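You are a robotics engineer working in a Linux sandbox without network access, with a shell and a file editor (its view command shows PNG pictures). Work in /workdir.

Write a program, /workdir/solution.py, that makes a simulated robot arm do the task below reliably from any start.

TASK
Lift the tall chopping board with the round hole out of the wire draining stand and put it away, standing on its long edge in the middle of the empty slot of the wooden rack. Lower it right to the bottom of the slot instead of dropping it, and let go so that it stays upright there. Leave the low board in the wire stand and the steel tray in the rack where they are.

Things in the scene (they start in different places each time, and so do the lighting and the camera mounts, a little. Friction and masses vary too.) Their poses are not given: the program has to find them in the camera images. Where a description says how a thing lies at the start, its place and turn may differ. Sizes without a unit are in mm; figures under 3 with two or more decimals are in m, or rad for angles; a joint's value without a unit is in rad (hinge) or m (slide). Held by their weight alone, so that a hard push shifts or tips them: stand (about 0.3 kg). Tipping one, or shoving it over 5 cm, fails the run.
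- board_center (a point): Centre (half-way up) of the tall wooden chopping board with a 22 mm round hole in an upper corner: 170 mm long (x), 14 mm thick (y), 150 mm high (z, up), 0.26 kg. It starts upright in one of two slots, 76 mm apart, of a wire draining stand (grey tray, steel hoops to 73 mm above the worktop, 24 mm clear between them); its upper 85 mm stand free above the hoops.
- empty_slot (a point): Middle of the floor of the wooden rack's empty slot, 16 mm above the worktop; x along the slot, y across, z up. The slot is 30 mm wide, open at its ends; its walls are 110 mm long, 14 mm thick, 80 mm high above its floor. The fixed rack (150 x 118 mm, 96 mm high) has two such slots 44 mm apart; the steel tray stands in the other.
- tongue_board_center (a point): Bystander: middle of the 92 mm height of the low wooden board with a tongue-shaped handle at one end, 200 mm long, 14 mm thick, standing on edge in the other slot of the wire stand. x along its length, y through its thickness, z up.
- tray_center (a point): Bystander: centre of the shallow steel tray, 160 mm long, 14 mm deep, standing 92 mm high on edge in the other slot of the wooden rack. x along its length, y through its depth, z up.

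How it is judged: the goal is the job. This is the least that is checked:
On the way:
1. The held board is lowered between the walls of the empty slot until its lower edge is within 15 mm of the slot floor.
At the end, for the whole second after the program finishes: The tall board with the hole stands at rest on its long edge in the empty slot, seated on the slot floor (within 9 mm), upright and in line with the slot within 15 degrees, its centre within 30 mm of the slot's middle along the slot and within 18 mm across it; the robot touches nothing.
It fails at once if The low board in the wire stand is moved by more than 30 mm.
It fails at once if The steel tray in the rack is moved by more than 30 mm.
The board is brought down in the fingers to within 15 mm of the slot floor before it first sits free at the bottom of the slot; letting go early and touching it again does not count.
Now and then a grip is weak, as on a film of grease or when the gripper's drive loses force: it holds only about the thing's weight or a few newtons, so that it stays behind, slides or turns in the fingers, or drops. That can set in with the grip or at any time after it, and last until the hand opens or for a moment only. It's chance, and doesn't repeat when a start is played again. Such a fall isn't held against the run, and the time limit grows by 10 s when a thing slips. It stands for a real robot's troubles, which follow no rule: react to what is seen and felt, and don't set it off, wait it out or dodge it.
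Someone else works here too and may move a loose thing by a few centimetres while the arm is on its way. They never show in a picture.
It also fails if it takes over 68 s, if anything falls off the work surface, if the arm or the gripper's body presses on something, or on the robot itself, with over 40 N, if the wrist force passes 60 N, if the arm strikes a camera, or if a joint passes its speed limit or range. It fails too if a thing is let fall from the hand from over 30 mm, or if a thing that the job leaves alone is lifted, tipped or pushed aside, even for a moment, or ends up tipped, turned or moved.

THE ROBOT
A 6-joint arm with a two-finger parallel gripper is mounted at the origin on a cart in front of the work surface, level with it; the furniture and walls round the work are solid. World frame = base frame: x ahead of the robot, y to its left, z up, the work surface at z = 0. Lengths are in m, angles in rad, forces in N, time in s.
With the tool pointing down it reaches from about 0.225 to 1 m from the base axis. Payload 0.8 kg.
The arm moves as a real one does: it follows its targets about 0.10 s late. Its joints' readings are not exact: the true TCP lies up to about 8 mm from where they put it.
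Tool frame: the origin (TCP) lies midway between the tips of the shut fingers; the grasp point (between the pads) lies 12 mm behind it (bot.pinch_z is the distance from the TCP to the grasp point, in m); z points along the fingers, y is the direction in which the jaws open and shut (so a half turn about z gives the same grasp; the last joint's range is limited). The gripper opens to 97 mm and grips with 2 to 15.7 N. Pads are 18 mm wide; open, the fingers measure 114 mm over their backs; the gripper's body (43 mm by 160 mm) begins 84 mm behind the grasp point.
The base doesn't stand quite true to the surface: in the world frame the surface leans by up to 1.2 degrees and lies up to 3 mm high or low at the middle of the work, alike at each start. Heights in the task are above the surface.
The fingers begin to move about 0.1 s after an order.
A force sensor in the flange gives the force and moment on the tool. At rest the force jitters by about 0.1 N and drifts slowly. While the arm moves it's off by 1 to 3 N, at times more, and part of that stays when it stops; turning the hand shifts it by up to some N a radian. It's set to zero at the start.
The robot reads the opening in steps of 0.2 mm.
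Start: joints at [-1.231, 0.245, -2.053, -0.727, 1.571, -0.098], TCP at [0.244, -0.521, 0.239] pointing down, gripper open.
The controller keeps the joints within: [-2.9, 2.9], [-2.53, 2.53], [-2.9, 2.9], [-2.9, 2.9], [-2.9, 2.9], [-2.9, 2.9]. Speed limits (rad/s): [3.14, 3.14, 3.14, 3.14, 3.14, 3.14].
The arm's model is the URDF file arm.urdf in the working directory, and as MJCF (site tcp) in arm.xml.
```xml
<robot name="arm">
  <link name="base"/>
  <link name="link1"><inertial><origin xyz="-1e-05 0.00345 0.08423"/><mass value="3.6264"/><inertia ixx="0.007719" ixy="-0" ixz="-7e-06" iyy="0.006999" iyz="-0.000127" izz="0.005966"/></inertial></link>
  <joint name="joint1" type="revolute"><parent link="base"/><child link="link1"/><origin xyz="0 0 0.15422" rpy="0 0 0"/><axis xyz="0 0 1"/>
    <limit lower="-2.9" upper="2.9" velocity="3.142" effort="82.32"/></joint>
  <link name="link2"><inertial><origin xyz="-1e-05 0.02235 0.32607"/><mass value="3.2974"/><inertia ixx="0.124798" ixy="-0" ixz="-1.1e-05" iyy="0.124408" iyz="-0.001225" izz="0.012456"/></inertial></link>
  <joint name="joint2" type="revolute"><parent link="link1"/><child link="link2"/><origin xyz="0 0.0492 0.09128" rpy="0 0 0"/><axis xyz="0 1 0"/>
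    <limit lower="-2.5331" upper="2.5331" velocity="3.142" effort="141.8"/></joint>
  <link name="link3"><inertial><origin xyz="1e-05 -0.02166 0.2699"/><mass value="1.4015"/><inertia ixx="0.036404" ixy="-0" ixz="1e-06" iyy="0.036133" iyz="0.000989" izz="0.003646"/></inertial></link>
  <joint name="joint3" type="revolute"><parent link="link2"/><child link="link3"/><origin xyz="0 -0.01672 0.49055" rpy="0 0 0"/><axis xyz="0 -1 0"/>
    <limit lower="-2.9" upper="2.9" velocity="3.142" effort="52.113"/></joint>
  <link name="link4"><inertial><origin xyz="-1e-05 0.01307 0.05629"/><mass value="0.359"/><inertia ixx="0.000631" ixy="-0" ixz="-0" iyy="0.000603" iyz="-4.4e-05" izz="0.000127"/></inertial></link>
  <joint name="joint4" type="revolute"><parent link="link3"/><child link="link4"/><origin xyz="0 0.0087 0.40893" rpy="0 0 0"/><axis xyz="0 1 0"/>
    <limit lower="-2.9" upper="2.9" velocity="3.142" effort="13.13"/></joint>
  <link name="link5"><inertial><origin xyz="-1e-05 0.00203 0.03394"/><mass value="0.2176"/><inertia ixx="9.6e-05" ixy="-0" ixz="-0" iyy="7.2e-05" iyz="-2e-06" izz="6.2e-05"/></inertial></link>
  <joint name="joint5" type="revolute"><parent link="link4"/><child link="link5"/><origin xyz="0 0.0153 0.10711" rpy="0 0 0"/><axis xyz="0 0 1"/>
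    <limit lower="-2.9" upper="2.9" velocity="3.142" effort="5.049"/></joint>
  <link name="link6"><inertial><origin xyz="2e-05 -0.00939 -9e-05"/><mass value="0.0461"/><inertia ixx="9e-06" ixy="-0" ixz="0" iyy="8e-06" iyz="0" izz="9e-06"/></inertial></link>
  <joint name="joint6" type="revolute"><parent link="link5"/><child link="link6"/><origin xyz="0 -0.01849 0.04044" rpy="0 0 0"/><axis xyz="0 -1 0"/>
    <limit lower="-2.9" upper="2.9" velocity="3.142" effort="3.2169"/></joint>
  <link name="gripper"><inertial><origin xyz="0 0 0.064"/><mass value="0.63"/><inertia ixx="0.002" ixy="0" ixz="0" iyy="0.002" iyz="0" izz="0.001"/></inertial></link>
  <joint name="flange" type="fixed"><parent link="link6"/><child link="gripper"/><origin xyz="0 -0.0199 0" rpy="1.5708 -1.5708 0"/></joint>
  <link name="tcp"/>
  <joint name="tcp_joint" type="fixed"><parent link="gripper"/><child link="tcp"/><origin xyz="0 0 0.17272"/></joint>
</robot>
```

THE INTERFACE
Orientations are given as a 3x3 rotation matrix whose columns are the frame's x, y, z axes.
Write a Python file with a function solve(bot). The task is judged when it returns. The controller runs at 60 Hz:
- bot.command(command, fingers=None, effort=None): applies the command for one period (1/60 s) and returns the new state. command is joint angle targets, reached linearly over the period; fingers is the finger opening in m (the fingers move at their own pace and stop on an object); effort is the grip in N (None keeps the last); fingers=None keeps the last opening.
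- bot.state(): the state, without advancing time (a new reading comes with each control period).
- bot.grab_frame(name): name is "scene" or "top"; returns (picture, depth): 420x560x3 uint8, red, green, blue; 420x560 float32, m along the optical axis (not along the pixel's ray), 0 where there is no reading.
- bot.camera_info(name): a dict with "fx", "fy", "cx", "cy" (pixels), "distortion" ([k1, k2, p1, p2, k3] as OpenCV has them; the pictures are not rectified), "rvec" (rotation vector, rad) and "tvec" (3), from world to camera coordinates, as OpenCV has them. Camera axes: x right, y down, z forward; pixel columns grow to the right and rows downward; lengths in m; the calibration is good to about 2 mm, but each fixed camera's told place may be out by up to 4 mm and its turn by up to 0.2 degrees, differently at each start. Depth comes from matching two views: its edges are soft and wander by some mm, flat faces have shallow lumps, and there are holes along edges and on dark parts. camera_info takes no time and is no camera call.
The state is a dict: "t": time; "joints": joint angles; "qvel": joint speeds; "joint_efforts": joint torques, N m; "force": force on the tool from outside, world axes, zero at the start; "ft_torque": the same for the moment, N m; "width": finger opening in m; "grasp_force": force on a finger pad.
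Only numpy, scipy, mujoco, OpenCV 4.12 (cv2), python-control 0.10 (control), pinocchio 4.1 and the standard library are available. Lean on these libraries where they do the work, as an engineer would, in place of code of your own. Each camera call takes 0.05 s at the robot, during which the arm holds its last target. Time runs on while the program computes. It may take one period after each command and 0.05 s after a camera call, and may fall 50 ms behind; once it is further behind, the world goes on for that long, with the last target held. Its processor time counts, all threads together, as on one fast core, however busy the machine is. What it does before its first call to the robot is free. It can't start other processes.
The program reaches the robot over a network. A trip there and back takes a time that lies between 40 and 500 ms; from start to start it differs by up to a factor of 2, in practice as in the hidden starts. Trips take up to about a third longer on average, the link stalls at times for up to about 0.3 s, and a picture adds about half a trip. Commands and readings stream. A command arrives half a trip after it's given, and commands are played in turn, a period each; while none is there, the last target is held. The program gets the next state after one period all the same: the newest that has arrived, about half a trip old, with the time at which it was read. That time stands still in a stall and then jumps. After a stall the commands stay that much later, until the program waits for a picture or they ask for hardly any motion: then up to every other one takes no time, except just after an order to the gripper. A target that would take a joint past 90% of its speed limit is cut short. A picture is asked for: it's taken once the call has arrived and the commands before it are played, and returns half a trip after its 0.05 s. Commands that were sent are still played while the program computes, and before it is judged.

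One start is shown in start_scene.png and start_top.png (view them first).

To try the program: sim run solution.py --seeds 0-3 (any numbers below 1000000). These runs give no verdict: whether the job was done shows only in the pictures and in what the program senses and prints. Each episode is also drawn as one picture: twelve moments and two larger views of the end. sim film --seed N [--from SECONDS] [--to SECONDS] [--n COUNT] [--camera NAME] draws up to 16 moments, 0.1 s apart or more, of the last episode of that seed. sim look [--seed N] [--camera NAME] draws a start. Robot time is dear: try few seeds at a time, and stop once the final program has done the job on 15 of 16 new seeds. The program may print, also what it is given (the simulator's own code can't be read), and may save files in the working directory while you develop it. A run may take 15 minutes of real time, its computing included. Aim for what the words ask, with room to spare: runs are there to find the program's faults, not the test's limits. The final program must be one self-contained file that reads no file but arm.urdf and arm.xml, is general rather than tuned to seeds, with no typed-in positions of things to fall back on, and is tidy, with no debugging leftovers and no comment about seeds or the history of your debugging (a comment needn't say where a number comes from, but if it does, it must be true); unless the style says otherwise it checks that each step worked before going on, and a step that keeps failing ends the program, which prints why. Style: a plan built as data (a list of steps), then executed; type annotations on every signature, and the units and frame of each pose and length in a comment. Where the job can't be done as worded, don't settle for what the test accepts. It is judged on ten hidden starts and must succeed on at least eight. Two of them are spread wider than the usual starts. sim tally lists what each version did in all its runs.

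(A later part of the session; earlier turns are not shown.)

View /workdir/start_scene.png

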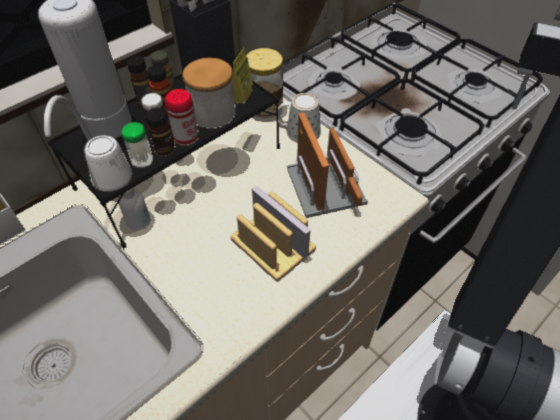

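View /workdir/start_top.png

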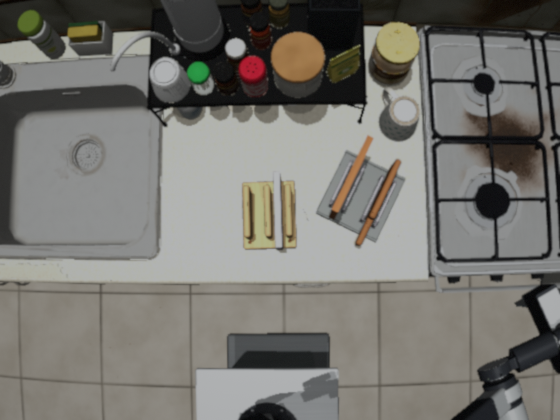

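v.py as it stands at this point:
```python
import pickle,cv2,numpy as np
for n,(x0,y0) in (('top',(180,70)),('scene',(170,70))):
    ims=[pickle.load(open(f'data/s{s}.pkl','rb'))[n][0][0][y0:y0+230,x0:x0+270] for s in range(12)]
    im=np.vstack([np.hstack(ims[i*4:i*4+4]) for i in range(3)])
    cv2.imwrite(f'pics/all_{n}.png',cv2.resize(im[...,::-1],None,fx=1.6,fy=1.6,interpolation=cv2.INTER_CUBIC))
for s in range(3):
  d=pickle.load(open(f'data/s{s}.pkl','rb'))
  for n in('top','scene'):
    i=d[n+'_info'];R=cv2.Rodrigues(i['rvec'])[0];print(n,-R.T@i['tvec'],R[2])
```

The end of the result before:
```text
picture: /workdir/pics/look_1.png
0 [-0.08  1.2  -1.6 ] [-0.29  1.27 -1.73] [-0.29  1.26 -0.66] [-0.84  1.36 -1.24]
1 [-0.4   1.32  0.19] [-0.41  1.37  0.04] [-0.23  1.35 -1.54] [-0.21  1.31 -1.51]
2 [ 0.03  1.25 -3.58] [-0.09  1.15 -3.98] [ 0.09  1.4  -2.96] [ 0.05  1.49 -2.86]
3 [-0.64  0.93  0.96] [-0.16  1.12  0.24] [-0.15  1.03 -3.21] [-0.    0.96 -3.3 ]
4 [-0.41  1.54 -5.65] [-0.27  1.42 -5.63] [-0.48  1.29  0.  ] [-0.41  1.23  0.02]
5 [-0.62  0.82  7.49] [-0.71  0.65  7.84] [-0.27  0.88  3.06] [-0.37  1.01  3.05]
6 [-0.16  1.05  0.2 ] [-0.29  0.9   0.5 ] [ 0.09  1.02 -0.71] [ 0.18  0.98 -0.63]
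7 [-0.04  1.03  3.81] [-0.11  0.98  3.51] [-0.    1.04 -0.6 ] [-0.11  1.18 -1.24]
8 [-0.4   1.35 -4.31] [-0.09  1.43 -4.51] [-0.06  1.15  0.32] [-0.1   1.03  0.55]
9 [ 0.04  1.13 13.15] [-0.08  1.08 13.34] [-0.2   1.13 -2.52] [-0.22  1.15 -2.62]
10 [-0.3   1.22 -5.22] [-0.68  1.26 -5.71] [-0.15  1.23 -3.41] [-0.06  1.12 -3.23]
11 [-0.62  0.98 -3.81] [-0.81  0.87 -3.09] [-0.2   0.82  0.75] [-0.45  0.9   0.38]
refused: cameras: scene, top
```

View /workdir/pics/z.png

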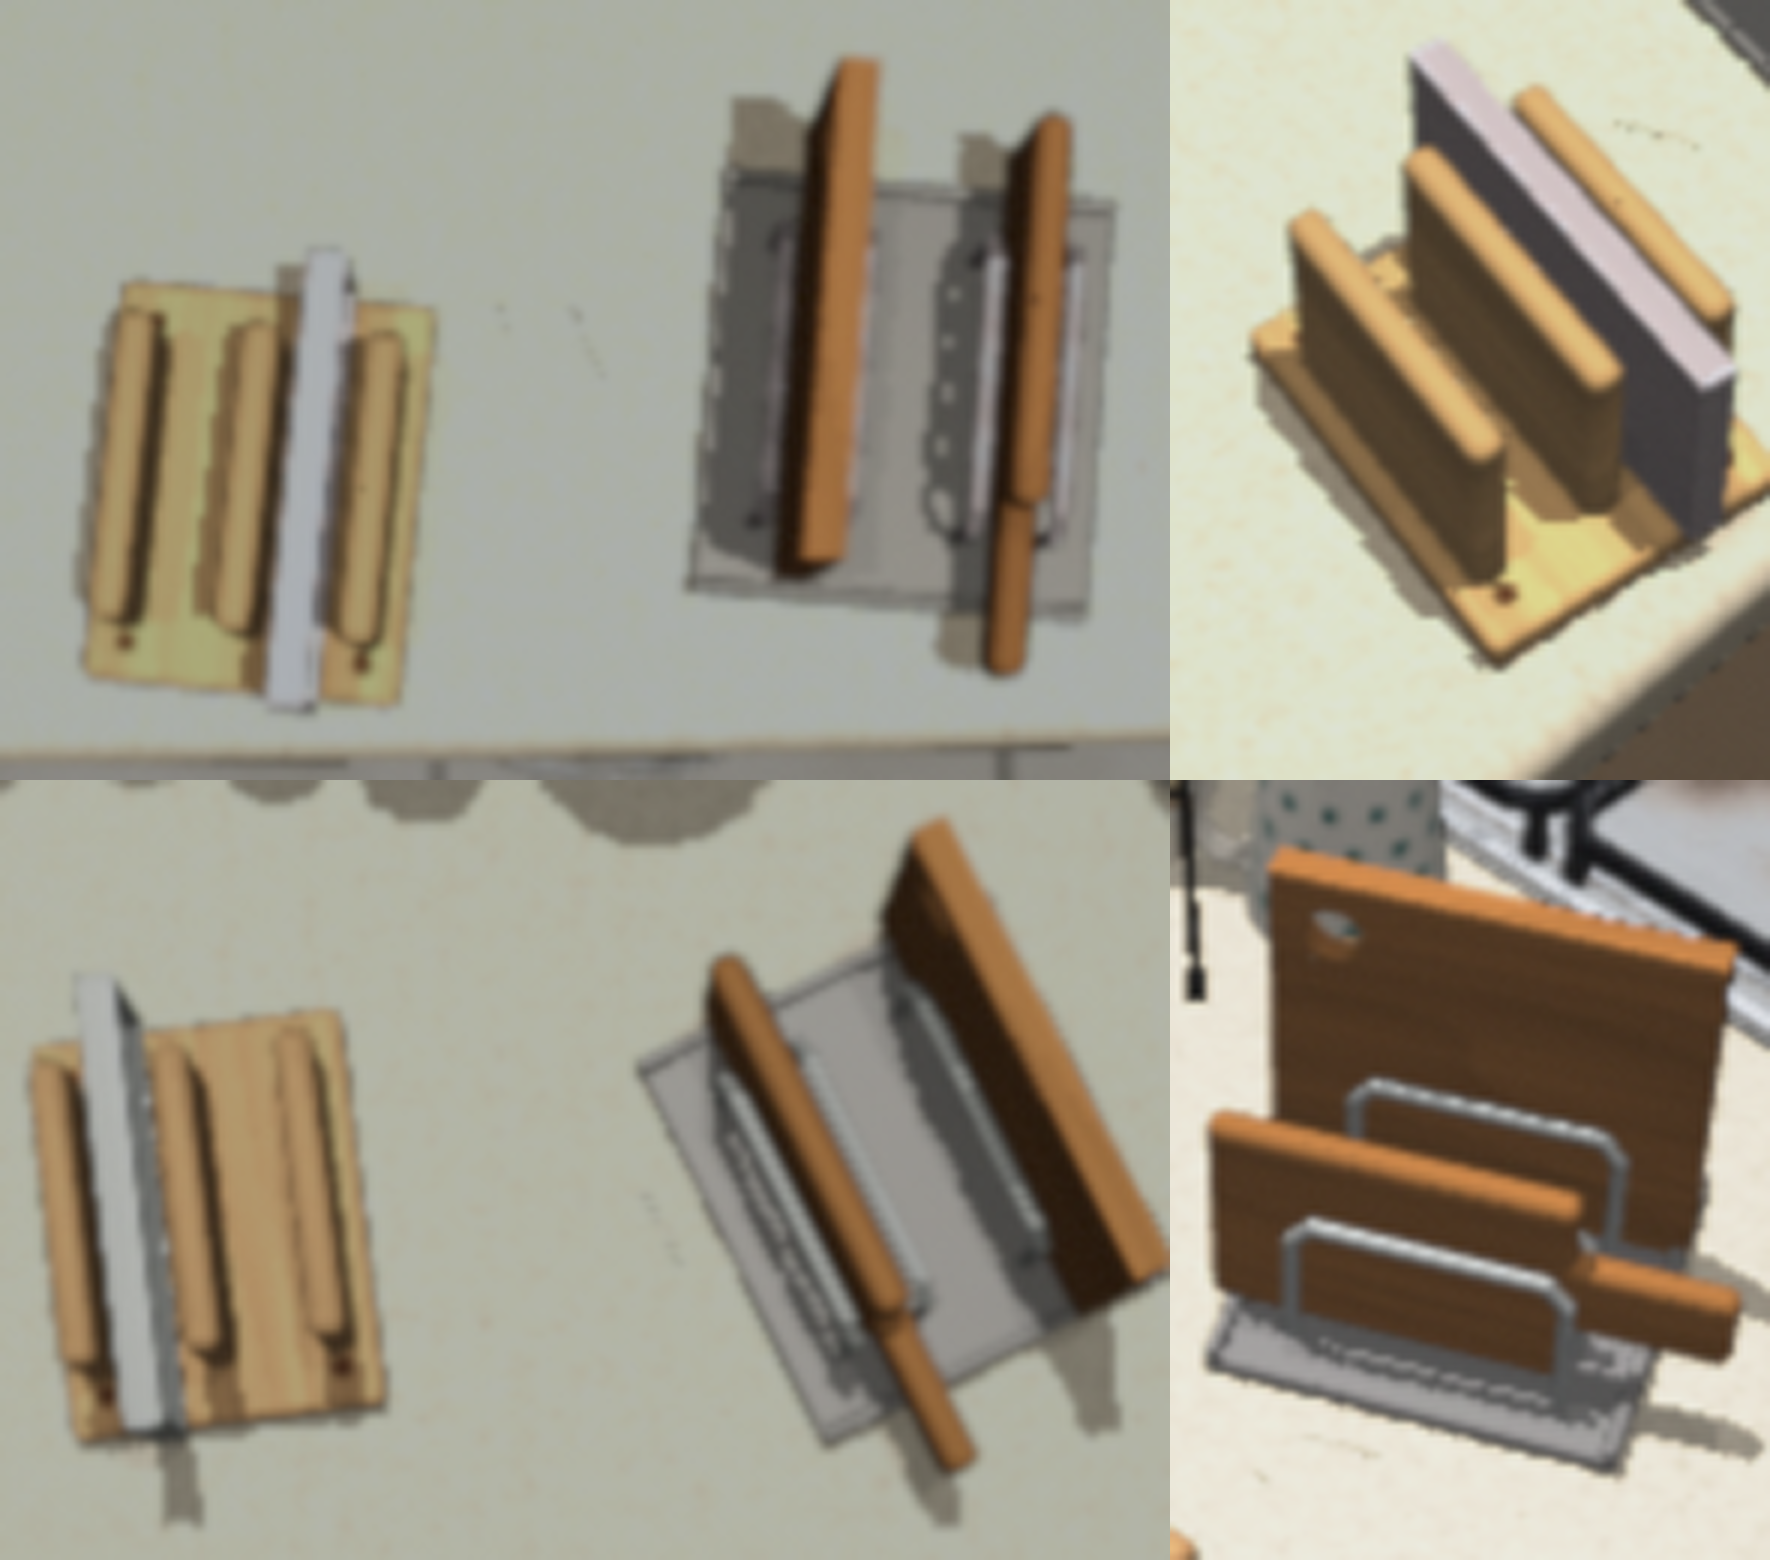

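```bash
cd /workdir; cat > per.py <<'E'
from __future__ import annotations
from dataclasses import dataclass
from typing import Any, Callable
import cv2, numpy as np
from scipy.optimize import differential_evolution
from scipy.spatial.transform import Rotation
Array=np.ndarray
def pose(p=(0,0,0),rv=(0,0,0)):
    T=np.eye(4);T[:3,:3]=Rotation.from_rotvec(rv).as_matrix();T[:3,3]=p;return T
def apply(T,P): return P@T[:3,:3].T+T[:3,3]
inv=np.linalg.inv
class Camera:
    def __init__(s,info):
        s.K=np.array([[info['fx'],0,info['cx']],[0,info['fy'],info['cy']],[0,0,1]]);s.dist=np.asarray(info['distortion'],float)
        s.T=inv(pose(info['tvec'],info['rvec']));s.scale=1.
        g=np.dstack(np.meshgrid(np.arange(560.),np.arange(420.))).reshape(-1,1,2)
        n=cv2.undistortPointsIter(g,s.K,s.dist,None,None,(3,20,1e-6)).reshape(420,560,2)
        s.rays=np.dstack([n,np.ones((420,560))])
    def cloud(s,d):
        P=apply(s.T,s.rays*(d*s.scale)[...,None]);P[d<=0]=np.nan;return P
    def project(s,P):
        return cv2.projectPoints(apply(inv(s.T),P),np.zeros(3),np.zeros(3),s.K,s.dist)[0][:,0]
class View:
    def __init__(s,cam,rgb,d):
        s.cam=cam;s.rgb=rgb;s.depth=(d*cam.scale).astype('f4');s.P=cam.cloud(d)
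        L=np.log(rgb.astype('f4')+12)
        s.feat=np.dstack([L.mean(2)*.6,(L[...,0]-L[...,2])*1.5,(L[...,0]-L[...,1])*1.5]).astype('f4')
def sample(im,uv,mode=cv2.INTER_LINEAR):
    uv=uv.astype('f4');return cv2.remap(im,uv[...,0],uv[...,1],mode)
def plane(P):
    P=P[::3,::3].reshape(-1,3);P=P[(abs(P[:,2])<.03)&(P[:,0]>.3)&(P[:,0]<.7)&(abs(P[:,1])<.33)]
    A=np.c_[P[:,:2],np.ones(len(P))];m=np.ones(len(P),bool)
    for t in(.012,.008,.006,.005,.005):
        c=np.linalg.lstsq(A[m],P[m,2],rcond=None)[0];m=abs(A@c-P[:,2])<t
    return c,P[m].mean(0)
def box(c,size): return np.array([c,np.array(size)/2])
BOARD=[box((0,0,0),(.17,.014,.15))]
WALLS=[box((0,y,.056),(.11,.014,.08)) for y in(-.044,0,.044)]
BASE=box((0,0,.008),(.15,.118,.016));TRAY=box((0,-.022,.062),(.16,.014,.092))
def edges(boxes,blockers,eye,step=.005):
    pts=[];dirs=[]
    for c,h in boxes:
        for a in range(3):
            b,d=(a+1)%3,(a+2)%3
            for sb in(-1,1):
              for sd in(-1,1):
                n=max(int(2*h[a]/step),2);p=np.tile(c,(n,1)).astype(float)
                p[:,a]+=np.linspace(-1,1,n+2)[1:-1]*h[a];p[:,b]+=sb*h[b];p[:,d]+=sd*h[d]
                pts.append(p);dirs.append(np.tile(np.eye(3)[a],(n,1)))
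    p=np.vstack(pts);d=np.vstack(dirs);ok=np.ones(len(p),bool);r=eye-p
    for c,h in boxes+blockers:
        t=np.stack([(c-h+2e-5-p)/r,(c+h-2e-5-p)/r]);lo=t.min(0).max(1);hi=t.max(0).min(1)
        ok&=~((lo<hi)&(hi>0))
    return p[ok],d[ok]
CELL=.004
def search(view,h,paint,yaws):
    xs=np.arange(.2,.8,CELL);ys=np.arange(-.5,.5,CELL)
    G=np.stack(np.meshgrid(xs,ys,[h]),-1)[:,:,0]
    H=sample(view.P[...,2].astype('f4'),view.cam.project(G.reshape(-1,3)).reshape(*G.shape[:2],2),0)
    M=np.nan_to_num(np.clip((H-h+.035)/.02,-1,1)-2*(H>h+.04),nan=0).astype('f4')
    k=np.arange(-30,31)*CELL;X,Y=np.meshgrid(k,k);best=(-9,)
    for a in yaws:
        on,off=paint(X*np.cos(a)+Y*np.sin(a),-X*np.sin(a)+Y*np.cos(a))
        R=cv2.filter2D(M,-1,((on/on.sum()-off/off.sum())/2).astype('f4'))
        i,j=np.unravel_index(R.argmax(),R.shape)
        if R[i,j]>best[0]:best=(R[i,j],pose((xs[j],ys[i],0),(0,0,a)))
    return best
def pb(x,y): return (abs(x)<.082)&(abs(y)<.007),(abs(x)<.115)&(abs(y)<.05)&((abs(x)>.095)|(abs(y)>.025))
def pr(x,y):
    on=((abs(x)<.052)&((abs(y-.044)<.007)|(abs(y+.022)<.029)))|((abs(x)<.078)&(abs(y+.022)<.007))
    near=((abs(x)<.065)&(abs(y)<.062))|((abs(x)<.09)&(abs(y+.022)<.018))
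    return on,((abs(x)<.105)&(abs(y)<.085)&~near)|((abs(x)<.055)&(abs(y-.022)<.008))|((abs(x)<.055)&(abs(y-.022)<.008))
SP=.25;HALF=48
def fit(views,boxes,blockers,make,span,keep=None):
    x=np.zeros(len(span));span=np.array(span,float)
    for shrink in(1,.25):
        T=make(x);prof=[];J=[]
        for v in views:
            p,d=edges(boxes,blockers,apply(inv(T),v.cam.T[:3,3]))
            W=apply(T,p);uv=v.cam.project(W)
            t=v.cam.project(apply(T,p+d*1e-3))-uv;ln=np.linalg.norm(t,axis=1);n=np.c_[-t[:,1],t[:,0]]/ln[:,None]
            seen=sample(v.depth,uv[None],0)[0];z=apply(inv(v.cam.T),W)[:,2]
            ok=~((seen>0)&(seen<z-.04))
            j=np.stack([((v.cam.project(apply(make(x+e*1e-4),p))-uv)*n).sum(1)/1e-4 for e in np.eye(len(x))],1)
            line=sample(v.feat,uv[:,None]+n[:,None]*(np.arange(-HALF-3,HALF+4)*SP)[None,:,None])
            g=np.linalg.norm(line[:,6:]-line[:,:-6],axis=2)
            w=np.minimum(ln*v.cam.T[2,3]*0+ln/ln.max(),1)
            prof.append((g/(g+.4)*w[:,None])[ok]);J.append(j[ok])
        prof=np.vstack(prof);J=np.vstack(J)/SP;rows=np.arange(len(J))[:,None]
        def cost(D):
            k=np.clip(J@D+HALF,0,2*HALF-1e-6);i=k.astype(int);f=k-i
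            return -(prof[rows,i]*(1-f)+prof[rows,i+1]*f).mean(0)
        r=differential_evolution(cost,np.c_[-span,span]*shrink,vectorized=True,updating='deferred',polish=False,maxiter=40,popsize=20,tol=1e-3,seed=0)
        x=x+r.x
    return make(x),-r.fun,x
def draw(v,boxes,bl,T,im,S):
    p,_=edges(boxes,bl,apply(inv(T),v.cam.T[:3,3]))
    for u in v.cam.project(apply(T,p)): cv2.circle(im,tuple(np.round((u+.5)*S-.5).astype(int)),1,(0,255,0),-1)
def yaw(T): return np.degrees(np.arctan2(T[1,0],T[0,0]))
if __name__=='__main__':
  import pickle,time;np.set_printoptions(precision=1,suppress=True);tiles=[]
  for s in range(12):
    d=pickle.load(open(f'data/s{s}.pkl','rb'));cams={n:Camera(d[n+'_info']) for n in('top','scene')}
    t0=time.process_time()
    pl={n:plane(c.cloud(d[n][0][1])) for n,c in cams.items()}
    sl=np.mean([p[0][:2] for p in pl.values()],0);mid=pl['scene'][1]
    S=pose(mid,(sl[1],-sl[0],0))@pose((-mid[0],-mid[1],0))
    for n,c in cams.items():
        c.T=inv(S)@c.T;c.scale=c.T[2,3]/(c.T[2,3]-apply(inv(S),pl[n][1])[2])
    V={n:View(c,*d[n][0]) for n,c in cams.items()}
    sb,B=search(V['top'],.158,pb,np.radians(np.arange(-90,90,5)));sr,R=search(V['top'],.098,pr,np.radians(np.arange(0,360,5)))
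    t1=time.process_time();o={}
    for n,v in V.items():
        r=fit([v],WALLS+[BASE],[TRAY],lambda x:R@pose((x[0],x[1],0),(0,0,x[2])),(.014,.012,.12))
        b=fit([v],BOARD,[],lambda x:B@pose((x[0],x[1],.083),(0,0,x[2])),(.014,.012,.12))
        o[n]=r,b
        im=cv2.resize(v.rgb[...,::-1],None,fx=4,fy=4,interpolation=cv2.INTER_CUBIC);draw(v,WALLS+[BASE],[TRAY],r[0],im,4);draw(v,BOARD,[],b[0],im,4)
        for T in(r[0]@pose((0,0,.05)),b[0]):
            u=(v.cam.project(T[None,:3,3])[0]*4).astype(int);tiles.append(cv2.getRectSubPix(im,(440,440),(float(u[0]),float(u[1]))))
    dr=(o['top'][0][0]-o['scene'][0][0])[:2,3]*1e3;db=(o['top'][1][0]-o['scene'][1][0])[:2,3]*1e3
    print(s,'%.2f %.2f'%(sb,sr),'rack',R[:2,3]*1e3,round(yaw(R)),'board',B[:2,3]*1e3,round(yaw(B)),'dr',dr,'db-dr',db-dr,'dyaw',np.array([yaw(o['top'][i][0])-yaw(o['scene'][i][0]) for i in(0,1)]),np.array([o[n][i][1] for n in o for i in(0,1)])*100,'%.2f %.2f'%(t1-t0,time.process_time()-t1))
  for k in range(3): cv2.imwrite(f'pics/fit{k}.png',np.vstack([np.hstack(tiles[i*4:i*4+4]) for i in range(k*4,k*4+4)]))
E
OMP_NUM_THREADS=1 OPENBLAS_NUM_THREADS=1 python3 per.py
```

View /workdir/pics/fit0.png

```text
0 0.76 0.76 rack [ 572. -176.] 165 board [732. 156.] -90 dr [ 7.9 -2. ] db-dr [-14.1  -1.4] dyaw [0.7 0.4] [25.  14.  25.2 14.6] 0.31 0.19
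1 0.83 0.68 rack [436. 136.] 15 board [720.  24.] -90 dr [-1.3  1.7] db-dr [ 6.1 16.3] dyaw [ 0.3 -0.5] [27.7 18.1 26.5 18.4] 0.29 0.16
2 0.83 0.69 rack [ 524. -124.] -10 board [732. 156.] -90 dr [ 6.1 -6.6] db-dr [-16.3   3.7] dyaw [ 0.4 -7.5] [24.4 16.9 25.1 17.7] 0.27 0.17
3 0.77 0.77 rack [560. 100.] 180 board [724. 164.] -80 dr [-3.1 -3.1] db-dr [ 6.4 -0.2] dyaw [1.  1.5] [28.4 16.5 27.9 19.7] 0.28 0.17
4 0.79 0.80 rack [ 532. -220.] 170 board [720.  16.] -90 dr [-4.9 -0.5] db-dr [-14.7  19.9] dyaw [0.1 4.4] [28.5 19.9 32.2 12. ] 0.28 0.14
5 0.81 0.64 rack [444.  28.] -5 board [720.  20.] -90 dr [-3.1 -3.6] db-dr [-16.9 -14.3] dyaw [0.6 8.2] [27.5 19.5 28.7 17.1] 0.29 0.14
6 0.85 0.84 rack [ 480. -228.] -5 board [724. 144.] -90 dr [-3.2 -3.2] db-dr [ 5.6 -2.8] dyaw [0.3 1.2] [26.8 13.5 29.7 23.9] 0.26 0.14
7 0.82 0.66 rack [448.  32.] 170 board [720. -12.] -90 dr [ 4.6 -1.9] db-dr [-14.9  14. ] dyaw [0.8 2.4] [25.5 19.8 28.2 13.9] 0.26 0.13
8 0.82 0.87 rack [ 444. -236.] 5 board [724.  24.] -90 dr [-4.6 -1.3] db-dr [-18.   10.2] dyaw [-1.2  4.5] [29.9 18.1 28.9 16.9] 0.26 0.14
9 0.79 0.74 rack [500.  80.] -170 board [ 548. -208.] 25 dr [ 9.8 -1.4] db-dr [-3.4  0.3] dyaw [ 0.4 -0.1] [29.5 30.2 32.5 46.7] 0.26 0.14
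10 0.82 0.86 rack [ 496. -244.] -10 board [724.  32.] -90 dr [-0.2 -0.1] db-dr [-22.5  11.2] dyaw [0.5 8.7] [23.9 11.8 25.3 12. ] 0.26 0.14
11 0.84 0.73 rack [544.   4.] -15 board [720. 148.] -90 dr [ 4.7 -4. ] db-dr [-16.8   1. ] dyaw [ 1.2 -3. ] [26.3 15.8 24.7 18.5] 0.26 0.15
```

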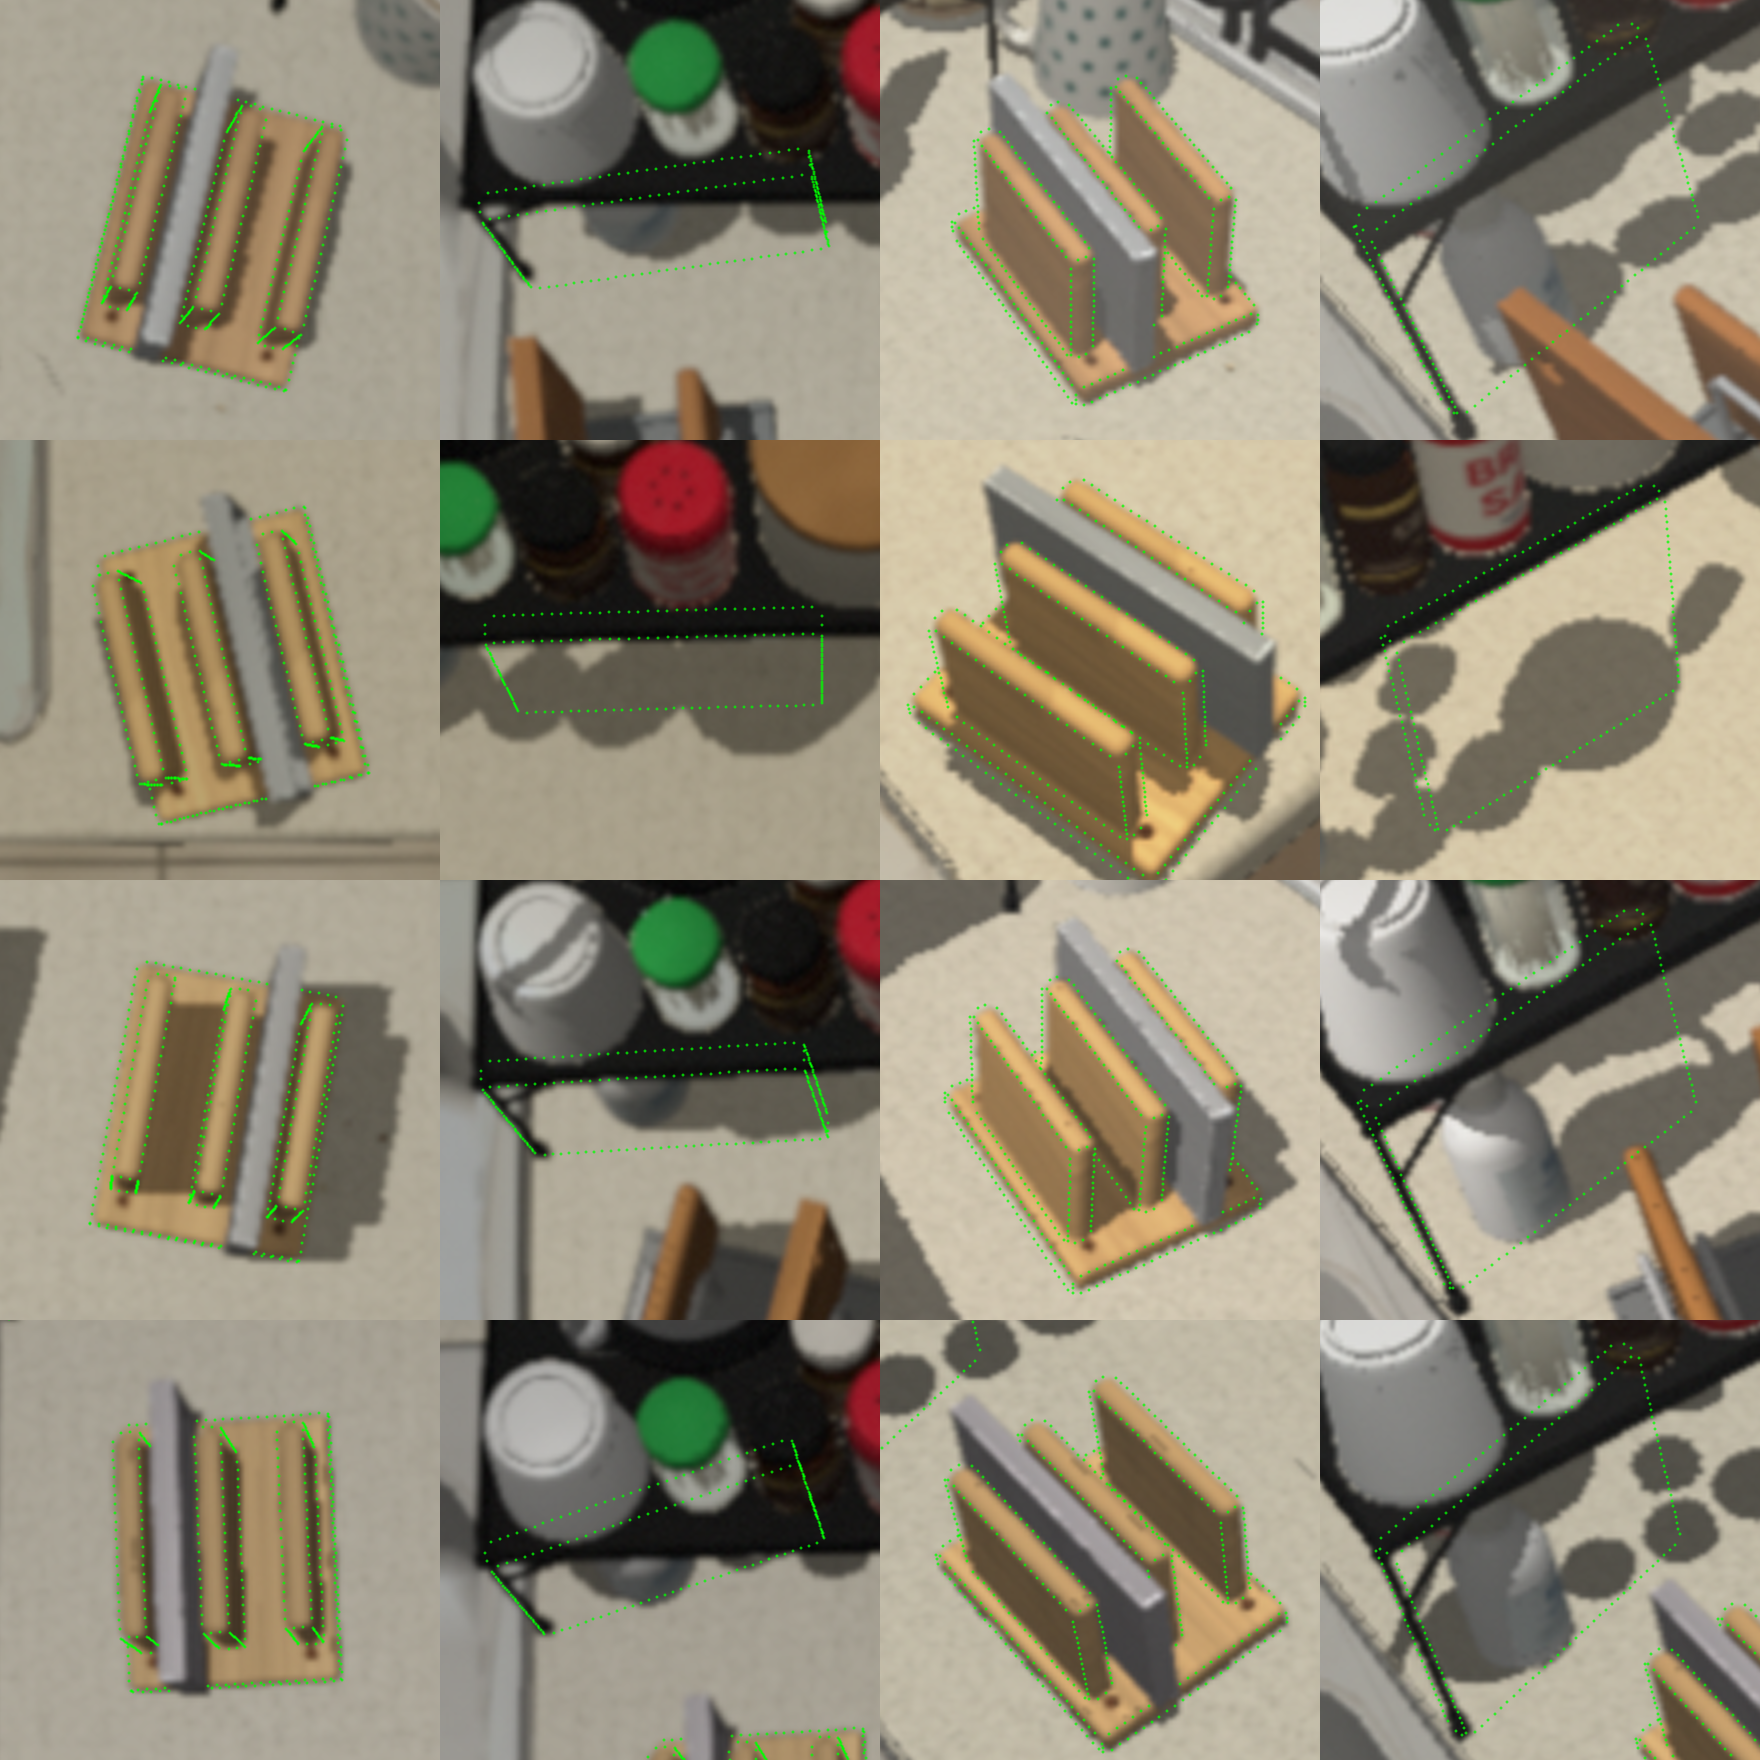

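```bash
cd /workdir; python3 - <<'E'
s=open('per.py').read()
s=s.replace("def search(view,h,paint,yaws):","def search(view,h,paint,yaws,wood=False):")
s=s.replace("""    M=np.nan_to_num(np.clip((H-h+.035)/.02,-1,1)-2*(H>h+.04),nan=0).astype('f4')
""","""    M=np.nan_to_num(np.clip((H-h+.035)/.02,-1,1),nan=0).astype('f4');ON=M-2*(H>h+.04)
    if wood: ON=np.where(sample(view.feat[...,1].copy(),view.cam.project(G.reshape(-1,3)).reshape(*G.shape[:2],2))>.8,ON,-1)
    ON=ON.astype('f4')
""")
s=s.replace("R=cv2.filter2D(M,-1,((on/on.sum()-off/off.sum())/2).astype('f4'))","R=(cv2.filter2D(ON,-1,(on/on.sum()).astype('f4'))-cv2.filter2D(M,-1,(off/off.sum()).astype('f4')))/2")
s=s.replace("np.arange(-90,90,5))","np.arange(-90,90,5)),True")
s=s.replace("WALLS=[box((0,y,.056),(.11,.014,.08))","WALLS=[box((0,y,.0555),(.107,.012,.079))")
s=s.replace("BASE=box((0,0,.008),(.15,.118,.016))","BASE=box((0,0,.009),(.148,.116,.014))")
open('per.py','w').write(s)
E
OMP_NUM_THREADS=1 OPENBLAS_NUM_THREADS=1 python3 per.py
```

View /workdir/pics/fit1.png

```text
0 0.70 0.76 rack [ 572. -176.] 165 board [548. 188.] 5 dr [ 8.7 -1.4] db-dr [-1.1  1.3] dyaw [0.6 0.6] [26.  28.7 29.3 31.6] 0.54 0.19
1 0.72 0.68 rack [436. 136.] 15 board [ 472. -192.] -20 dr [-2.6  1.4] db-dr [-1.6  0.8] dyaw [0.3 0.8] [28.1 28.1 29.  37. ] 0.53 0.16
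2 0.79 0.69 rack [ 524. -124.] -10 board [556.  80.] -15 dr [ 6.5 -6.1] db-dr [0.2 1.6] dyaw [-0.2  0.2] [24.9 30.1 29.5 30.9] 0.51 0.13
3 0.46 0.77 rack [560. 100.] 180 board [ 548. -132.] -15 dr [-2.8 -3.7] db-dr [-0.7  1.9] dyaw [0.6 0.4] [28.1 35.2 30.7 34.1] 0.49 0.13
4 0.75 0.80 rack [ 532. -220.] 170 board [480.  12.] -15 dr [-4.5 -0. ] db-dr [ 2.8 -1. ] dyaw [0. 0.] [30.1 32.3 35.6 32.7] 0.50 0.14
5 0.66 0.64 rack [444.  28.] -5 board [ 484. -168.] -5 dr [-1.8 -3.8] db-dr [-2.9  1.8] dyaw [0.1 0.1] [28.6 29.4 33.  38.2] 0.49 0.13
6 0.79 0.84 rack [ 480. -228.] -5 board [476.  80.] 0 dr [-2.4 -2.6] db-dr [-1.1  0. ] dyaw [0.3 0.3] [25.8 27.9 32.  35.4] 0.48 0.13
7 0.74 0.66 rack [448.  32.] 170 board [ 556. -116.] 10 dr [ 5.5 -2.9] db-dr [5.2 1.3] dyaw [ 0.5 -1.3] [26.4 30.2 31.4 35.1] 0.47 0.13
8 0.70 0.87 rack [ 444. -236.] 5 board [572. 140.] 0 dr [-4.8 -0.3] db-dr [ 1.5 -2.7] dyaw [-0.5  0.6] [30.4 29.5 32.3 31.1] 0.46 0.12
9 0.78 0.74 rack [500.  80.] -170 board [ 544. -208.] 25 dr [ 7.6 -2.4] db-dr [-1.1  1.4] dyaw [0.2 0. ] [29.8 30.3 36.1 46.7] 0.48 0.13
10 0.67 0.86 rack [ 496. -244.] -10 board [460. -24.] -15 dr [-0.6  0.9] db-dr [-0.2 -0.7] dyaw [0.2 0.1] [24.1 28.  28.5 31.6] 0.50 0.13
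11 0.82 0.73 rack [544.   4.] -15 board [ 452. -136.] 0 dr [-0.8 -3.4] db-dr [-0.2  1.6] dyaw [ 0.1 -0.1] [27.2 28.4 28.2 32.8] 0.51 0.15
```

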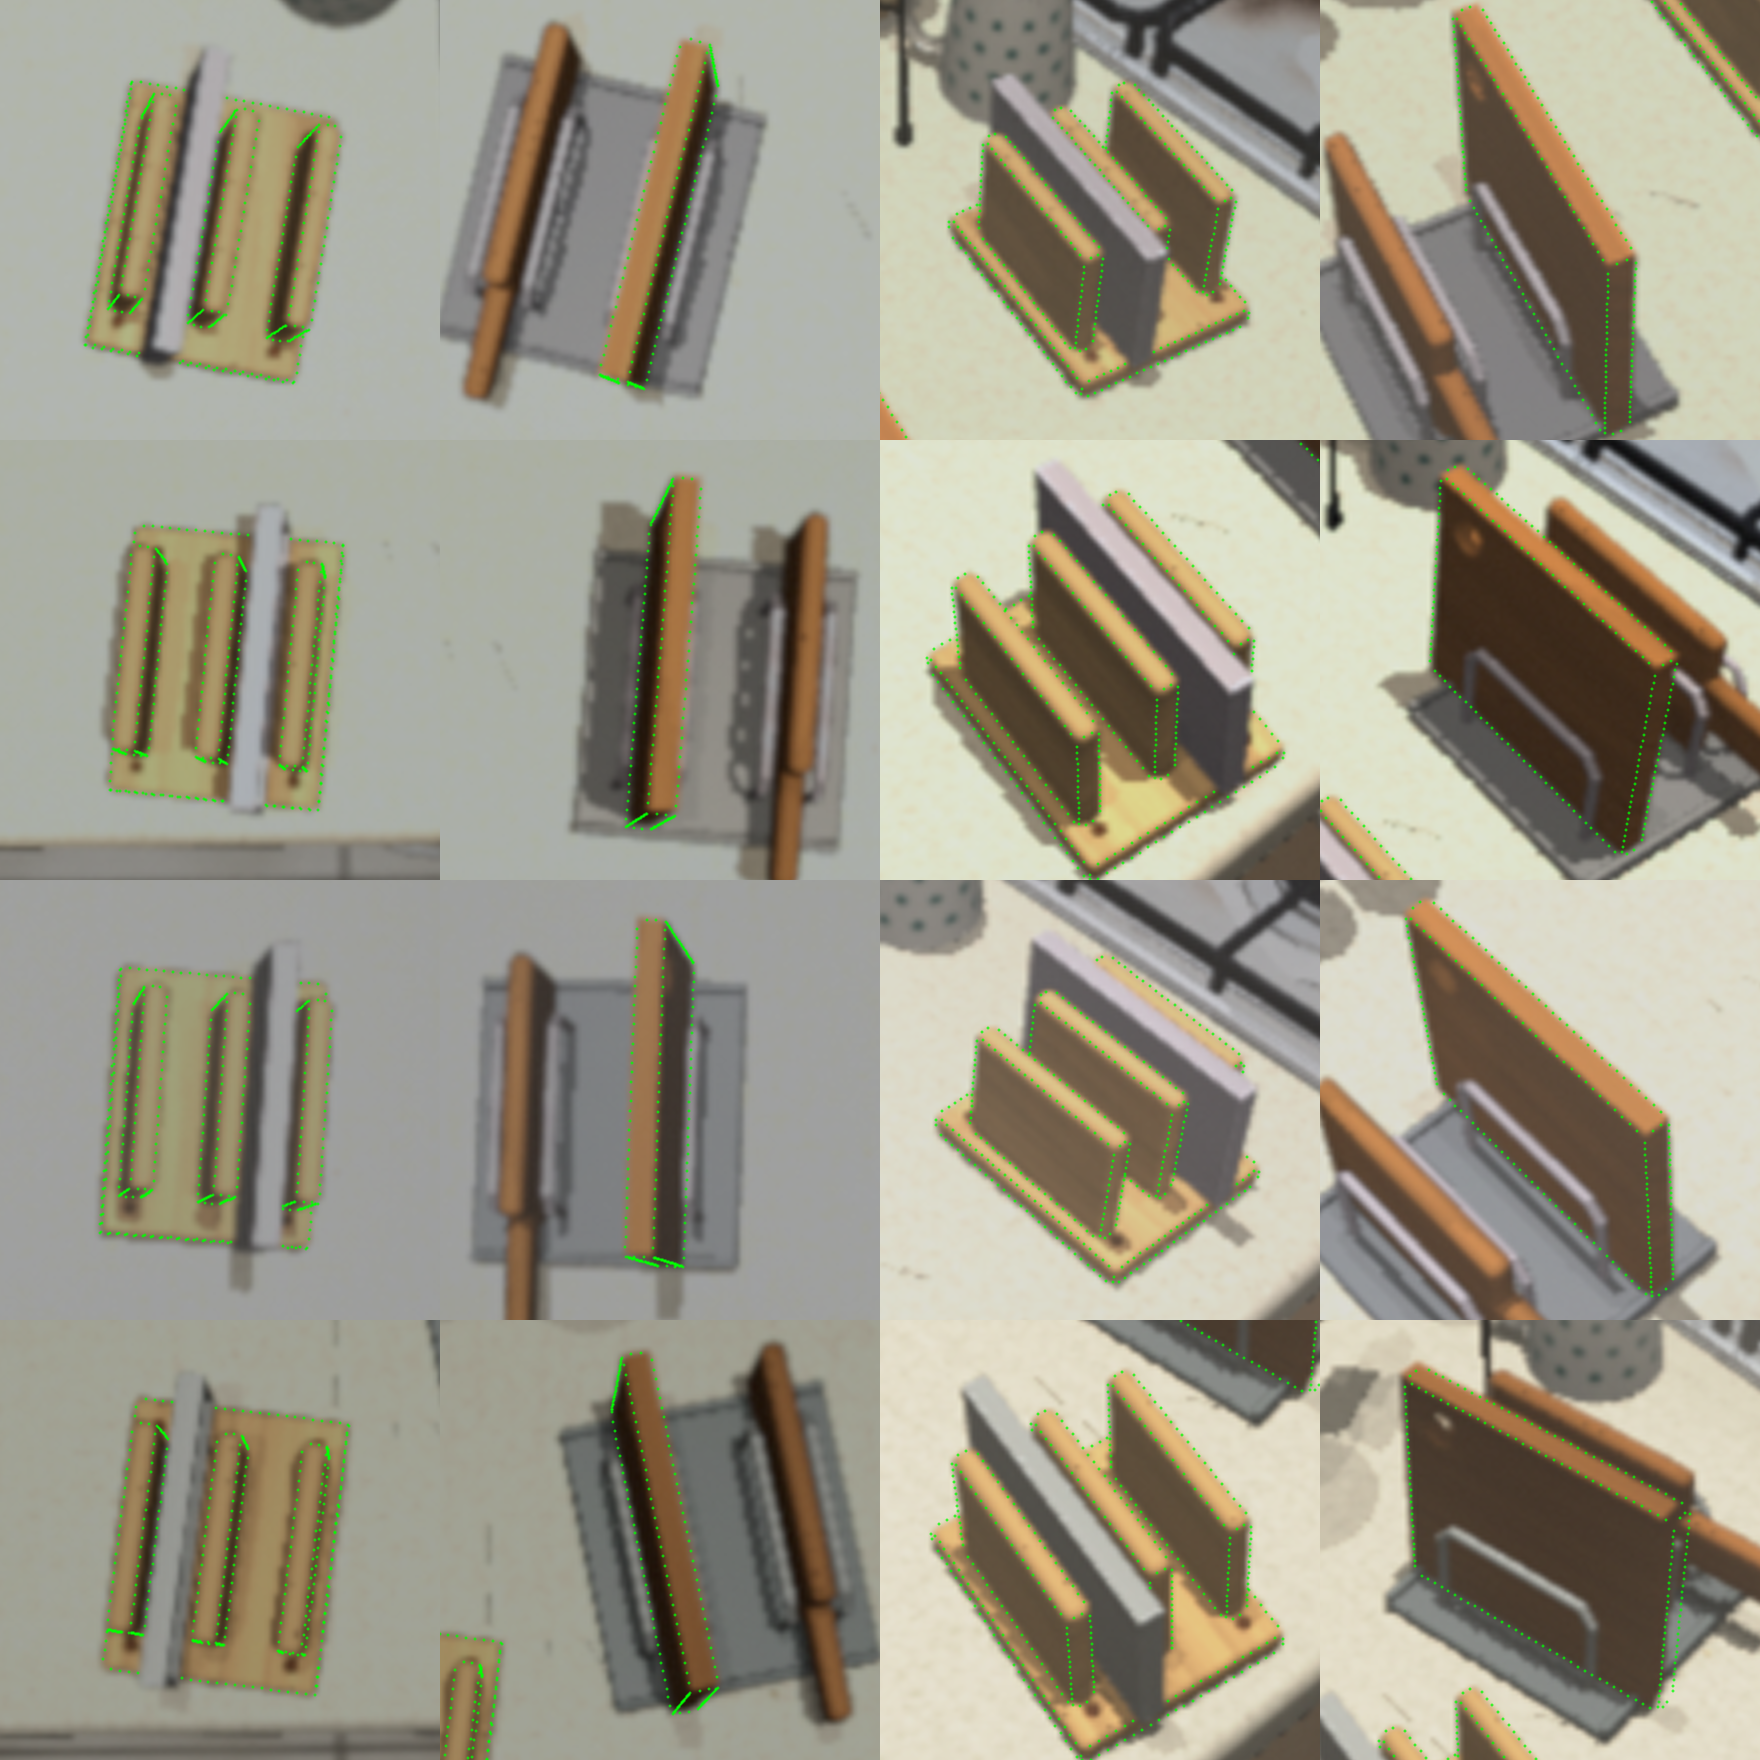

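```bash
cd /workdir; cat > rec.py <<'E'

# ---- development recorder ----
import pickle as _pk, glob as _gl, os as _os, traceback as _tb
class _Rec:
    def __init__(s,b): s.b=b;s.pinch_z=b.pinch_z;s.log=[];s.frames=[];s.info={n:b.camera_info(n) for n in('top','scene')}
    def state(s): return s.b.state()
    def camera_info(s,n): return s.b.camera_info(n)
    def command(s,q,fingers=None,effort=None):
        st=s.b.command(q,fingers=fingers,effort=effort);s.log.append((np.array(q),fingers,st));return st
    def grab_frame(s,n):
        f=s.b.grab_frame(n);s.frames.append((n,len(s.log),s.b.state(),f));return f
_solve=solve
DBG=[]
def solve(bot):
    r=_Rec(bot)
    try: _solve(r)
    except Exception: print(_tb.format_exc())
    _pk.dump(dict(log=r.log,frames=r.frames,info=r.info,dbg=DBG),open(f'data/run_{_os.getpid()}.pkl','wb'))
E
cat > go.sh <<'E'
#!/bin/bash
# usage: go.sh program seed...
p=$1; shift
cat $p rec.py > dev.py
for s in "$@"; do sim run dev.py --seeds $s; mv data/run_*.pkl data/r$s.pkl; done
E
chmod +x go.sh
sed '/^if __name__/,$d' per.py > exp1.py; cat >> exp1.py <<'E'
import mujoco
M=mujoco.MjModel.from_xml_path('arm.xml');D=mujoco.MjData(M)
def fk(q):
    D.qpos[:]=q;mujoco.mj_kinematics(M,D);T=np.eye(4);T[:3,:3]=D.site_xmat[0].reshape(3,3);T[:3,3]=D.site_xpos[0];return T
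def ik(T,q):
    q=q.copy();J=np.zeros((6,6))
    for _ in range(3):
        C=fk(q);mujoco.mj_comPos(M,D);mujoco.mj_jacSite(M,D,J[:3],J[3:],0)
        q+=np.linalg.solve(J,np.r_[T[:3,3]-C[:3,3],cv2.Rodrigues(T[:3,:3]@C[:3,:3].T)[0][:,0]])
    return q
def solve(bot):
    cams={n:Camera(bot.camera_info(n)) for n in('top','scene')}
    d={n:bot.grab_frame(n) for n in cams}
    pl={n:plane(c.cloud(d[n][1])) for n,c in cams.items()}
    sl=np.mean([p[0][:2] for p in pl.values()],0);mid=pl['scene'][1]
    S=pose(mid,(sl[1],-sl[0],0))@pose((-mid[0],-mid[1],0))
    for n,c in cams.items():
        c.T=inv(S)@c.T;c.scale=c.T[2,3]/(c.T[2,3]-apply(inv(S),pl[n][1])[2])
    V={n:View(c,*d[n]) for n,c in cams.items()}
    sb,B=search(V['top'],.158,pb,np.radians(np.arange(-90,90,5)),True);sr,R=search(V['top'],.098,pr,np.radians(np.arange(0,360,5)))
    r=[fit([v],WALLS+[BASE],[TRAY],lambda x:R@pose((x[0],x[1],0),(0,0,x[2])),(.014,.012,.12))[0] for v in V.values()]
    b=[fit([v],BOARD,[],lambda x:B@pose((x[0],x[1],.083),(0,0,x[2])),(.014,.012,.12))[0] for v in V.values()]
    B=b[0].copy();B[:3,3]=(b[0]+b[1])[:3,3]/2;R=r[0].copy();R[:3,3]=(r[0]+r[1])[:3,3]/2
    q=[np.array(bot.state()['joints'])];print(fk(q[0]).round(2))
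    def go(T,dur,f=None,e=None,hold=.6):
        A=fk(q[0]);T=S@T;rv=Rotation.from_matrix(T[:3,:3]@A[:3,:3].T).as_rotvec();n=int(dur*60)
        for i in range(1,n+1):
            u=i/n;u=u**3*(10-15*u+6*u*u);X=pose(A[:3,3]+(T-A)[:3,3]*u,rv*u);X[:3,:3]=X[:3,:3]@A[:3,:3]
            q[0]=ik(X,q[0]);bot.command(q[0],fingers=f,effort=e)
        for i in range(int(hold*60)): bot.command(q[0],fingers=f,effort=e)
    def pics(): [bot.grab_frame(n) for n in cams]
    def down(T,z):
        a=np.arctan2(T[1,0],T[0,0]);a=(a+np.pi/2)%np.pi-np.pi/2
        X=pose((T[0,3],T[1,3],z),(0,0,a))@pose(rv=(np.pi,0,0))
        return min([X,X@pose(rv=(0,0,np.pi))],key=lambda X:abs(ik(S@X,ik(S@X,np.array([0,.245,-2.05,-.727,1.571,0])))[5]))
    go(down(B,.23),2.5,.08);print(q);go(down(B,.19),.6);pics()
    go(down(B,.108),1.2);pics()
    for w in np.arange(.05,.008,-.01/60): bot.command(q[0],fingers=w,effort=15.7)
    go(down(B,.108),.1,0.);pics()
    go(down(B,.148),.8);pics()
    go(down(B,.235),1);Sl=R@pose((0,.022,0));go(down(Sl,.235),1.5);pics()
    go(down(Sl,.15),2);go(down(Sl,.105),4);pics();go(down(Sl,.105),.1,.04);go(down(Sl,.25),1);pics()
E
./go.sh exp1.py 0 5
```

```text
seed 0: ran (32.79 s, 0.61 s of it while the program computed)
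  peaks (forces smoothed over 0.04 s; joint_speed as a share of its limit): {'wrist_N': 35.93, 'joint_speed': 0.42}
  printed:
    [[ 0.42 -0.91 -0.    0.24]
     [-0.91 -0.42  0.   -0.52]
     [-0.   -0.   -1.    0.24]
     [ 0.    0.    0.    1.  ]]
    [array([ 0.2213214 ,  0.25990987, -2.04269665, -0.73507837,  1.5957611 ,
            0.10507123])]
seed 0 drawn, picture: /workdir/pics/film_13_0.png
1 run
seed 5: ran (36.52 s, 0.69 s of it while the program computed)
  peaks (forces smoothed over 0.04 s; joint_speed as a share of its limit): {'wrist_N': 37.19, 'joint_speed': 0.28}
  printed:
    [[ 0.42 -0.91 -0.    0.24]
     [-0.91 -0.42  0.   -0.52]
     [-0.   -0.   -1.    0.24]
     [ 0.    0.    0.    1.  ]]
    [array([-0.4560968 ,  0.16004695, -2.18251349, -0.7586362 ,  1.58424427,
           -0.34506108])]
seed 5 drawn, picture: /workdir/pics/film_14_5.png
1 run
```

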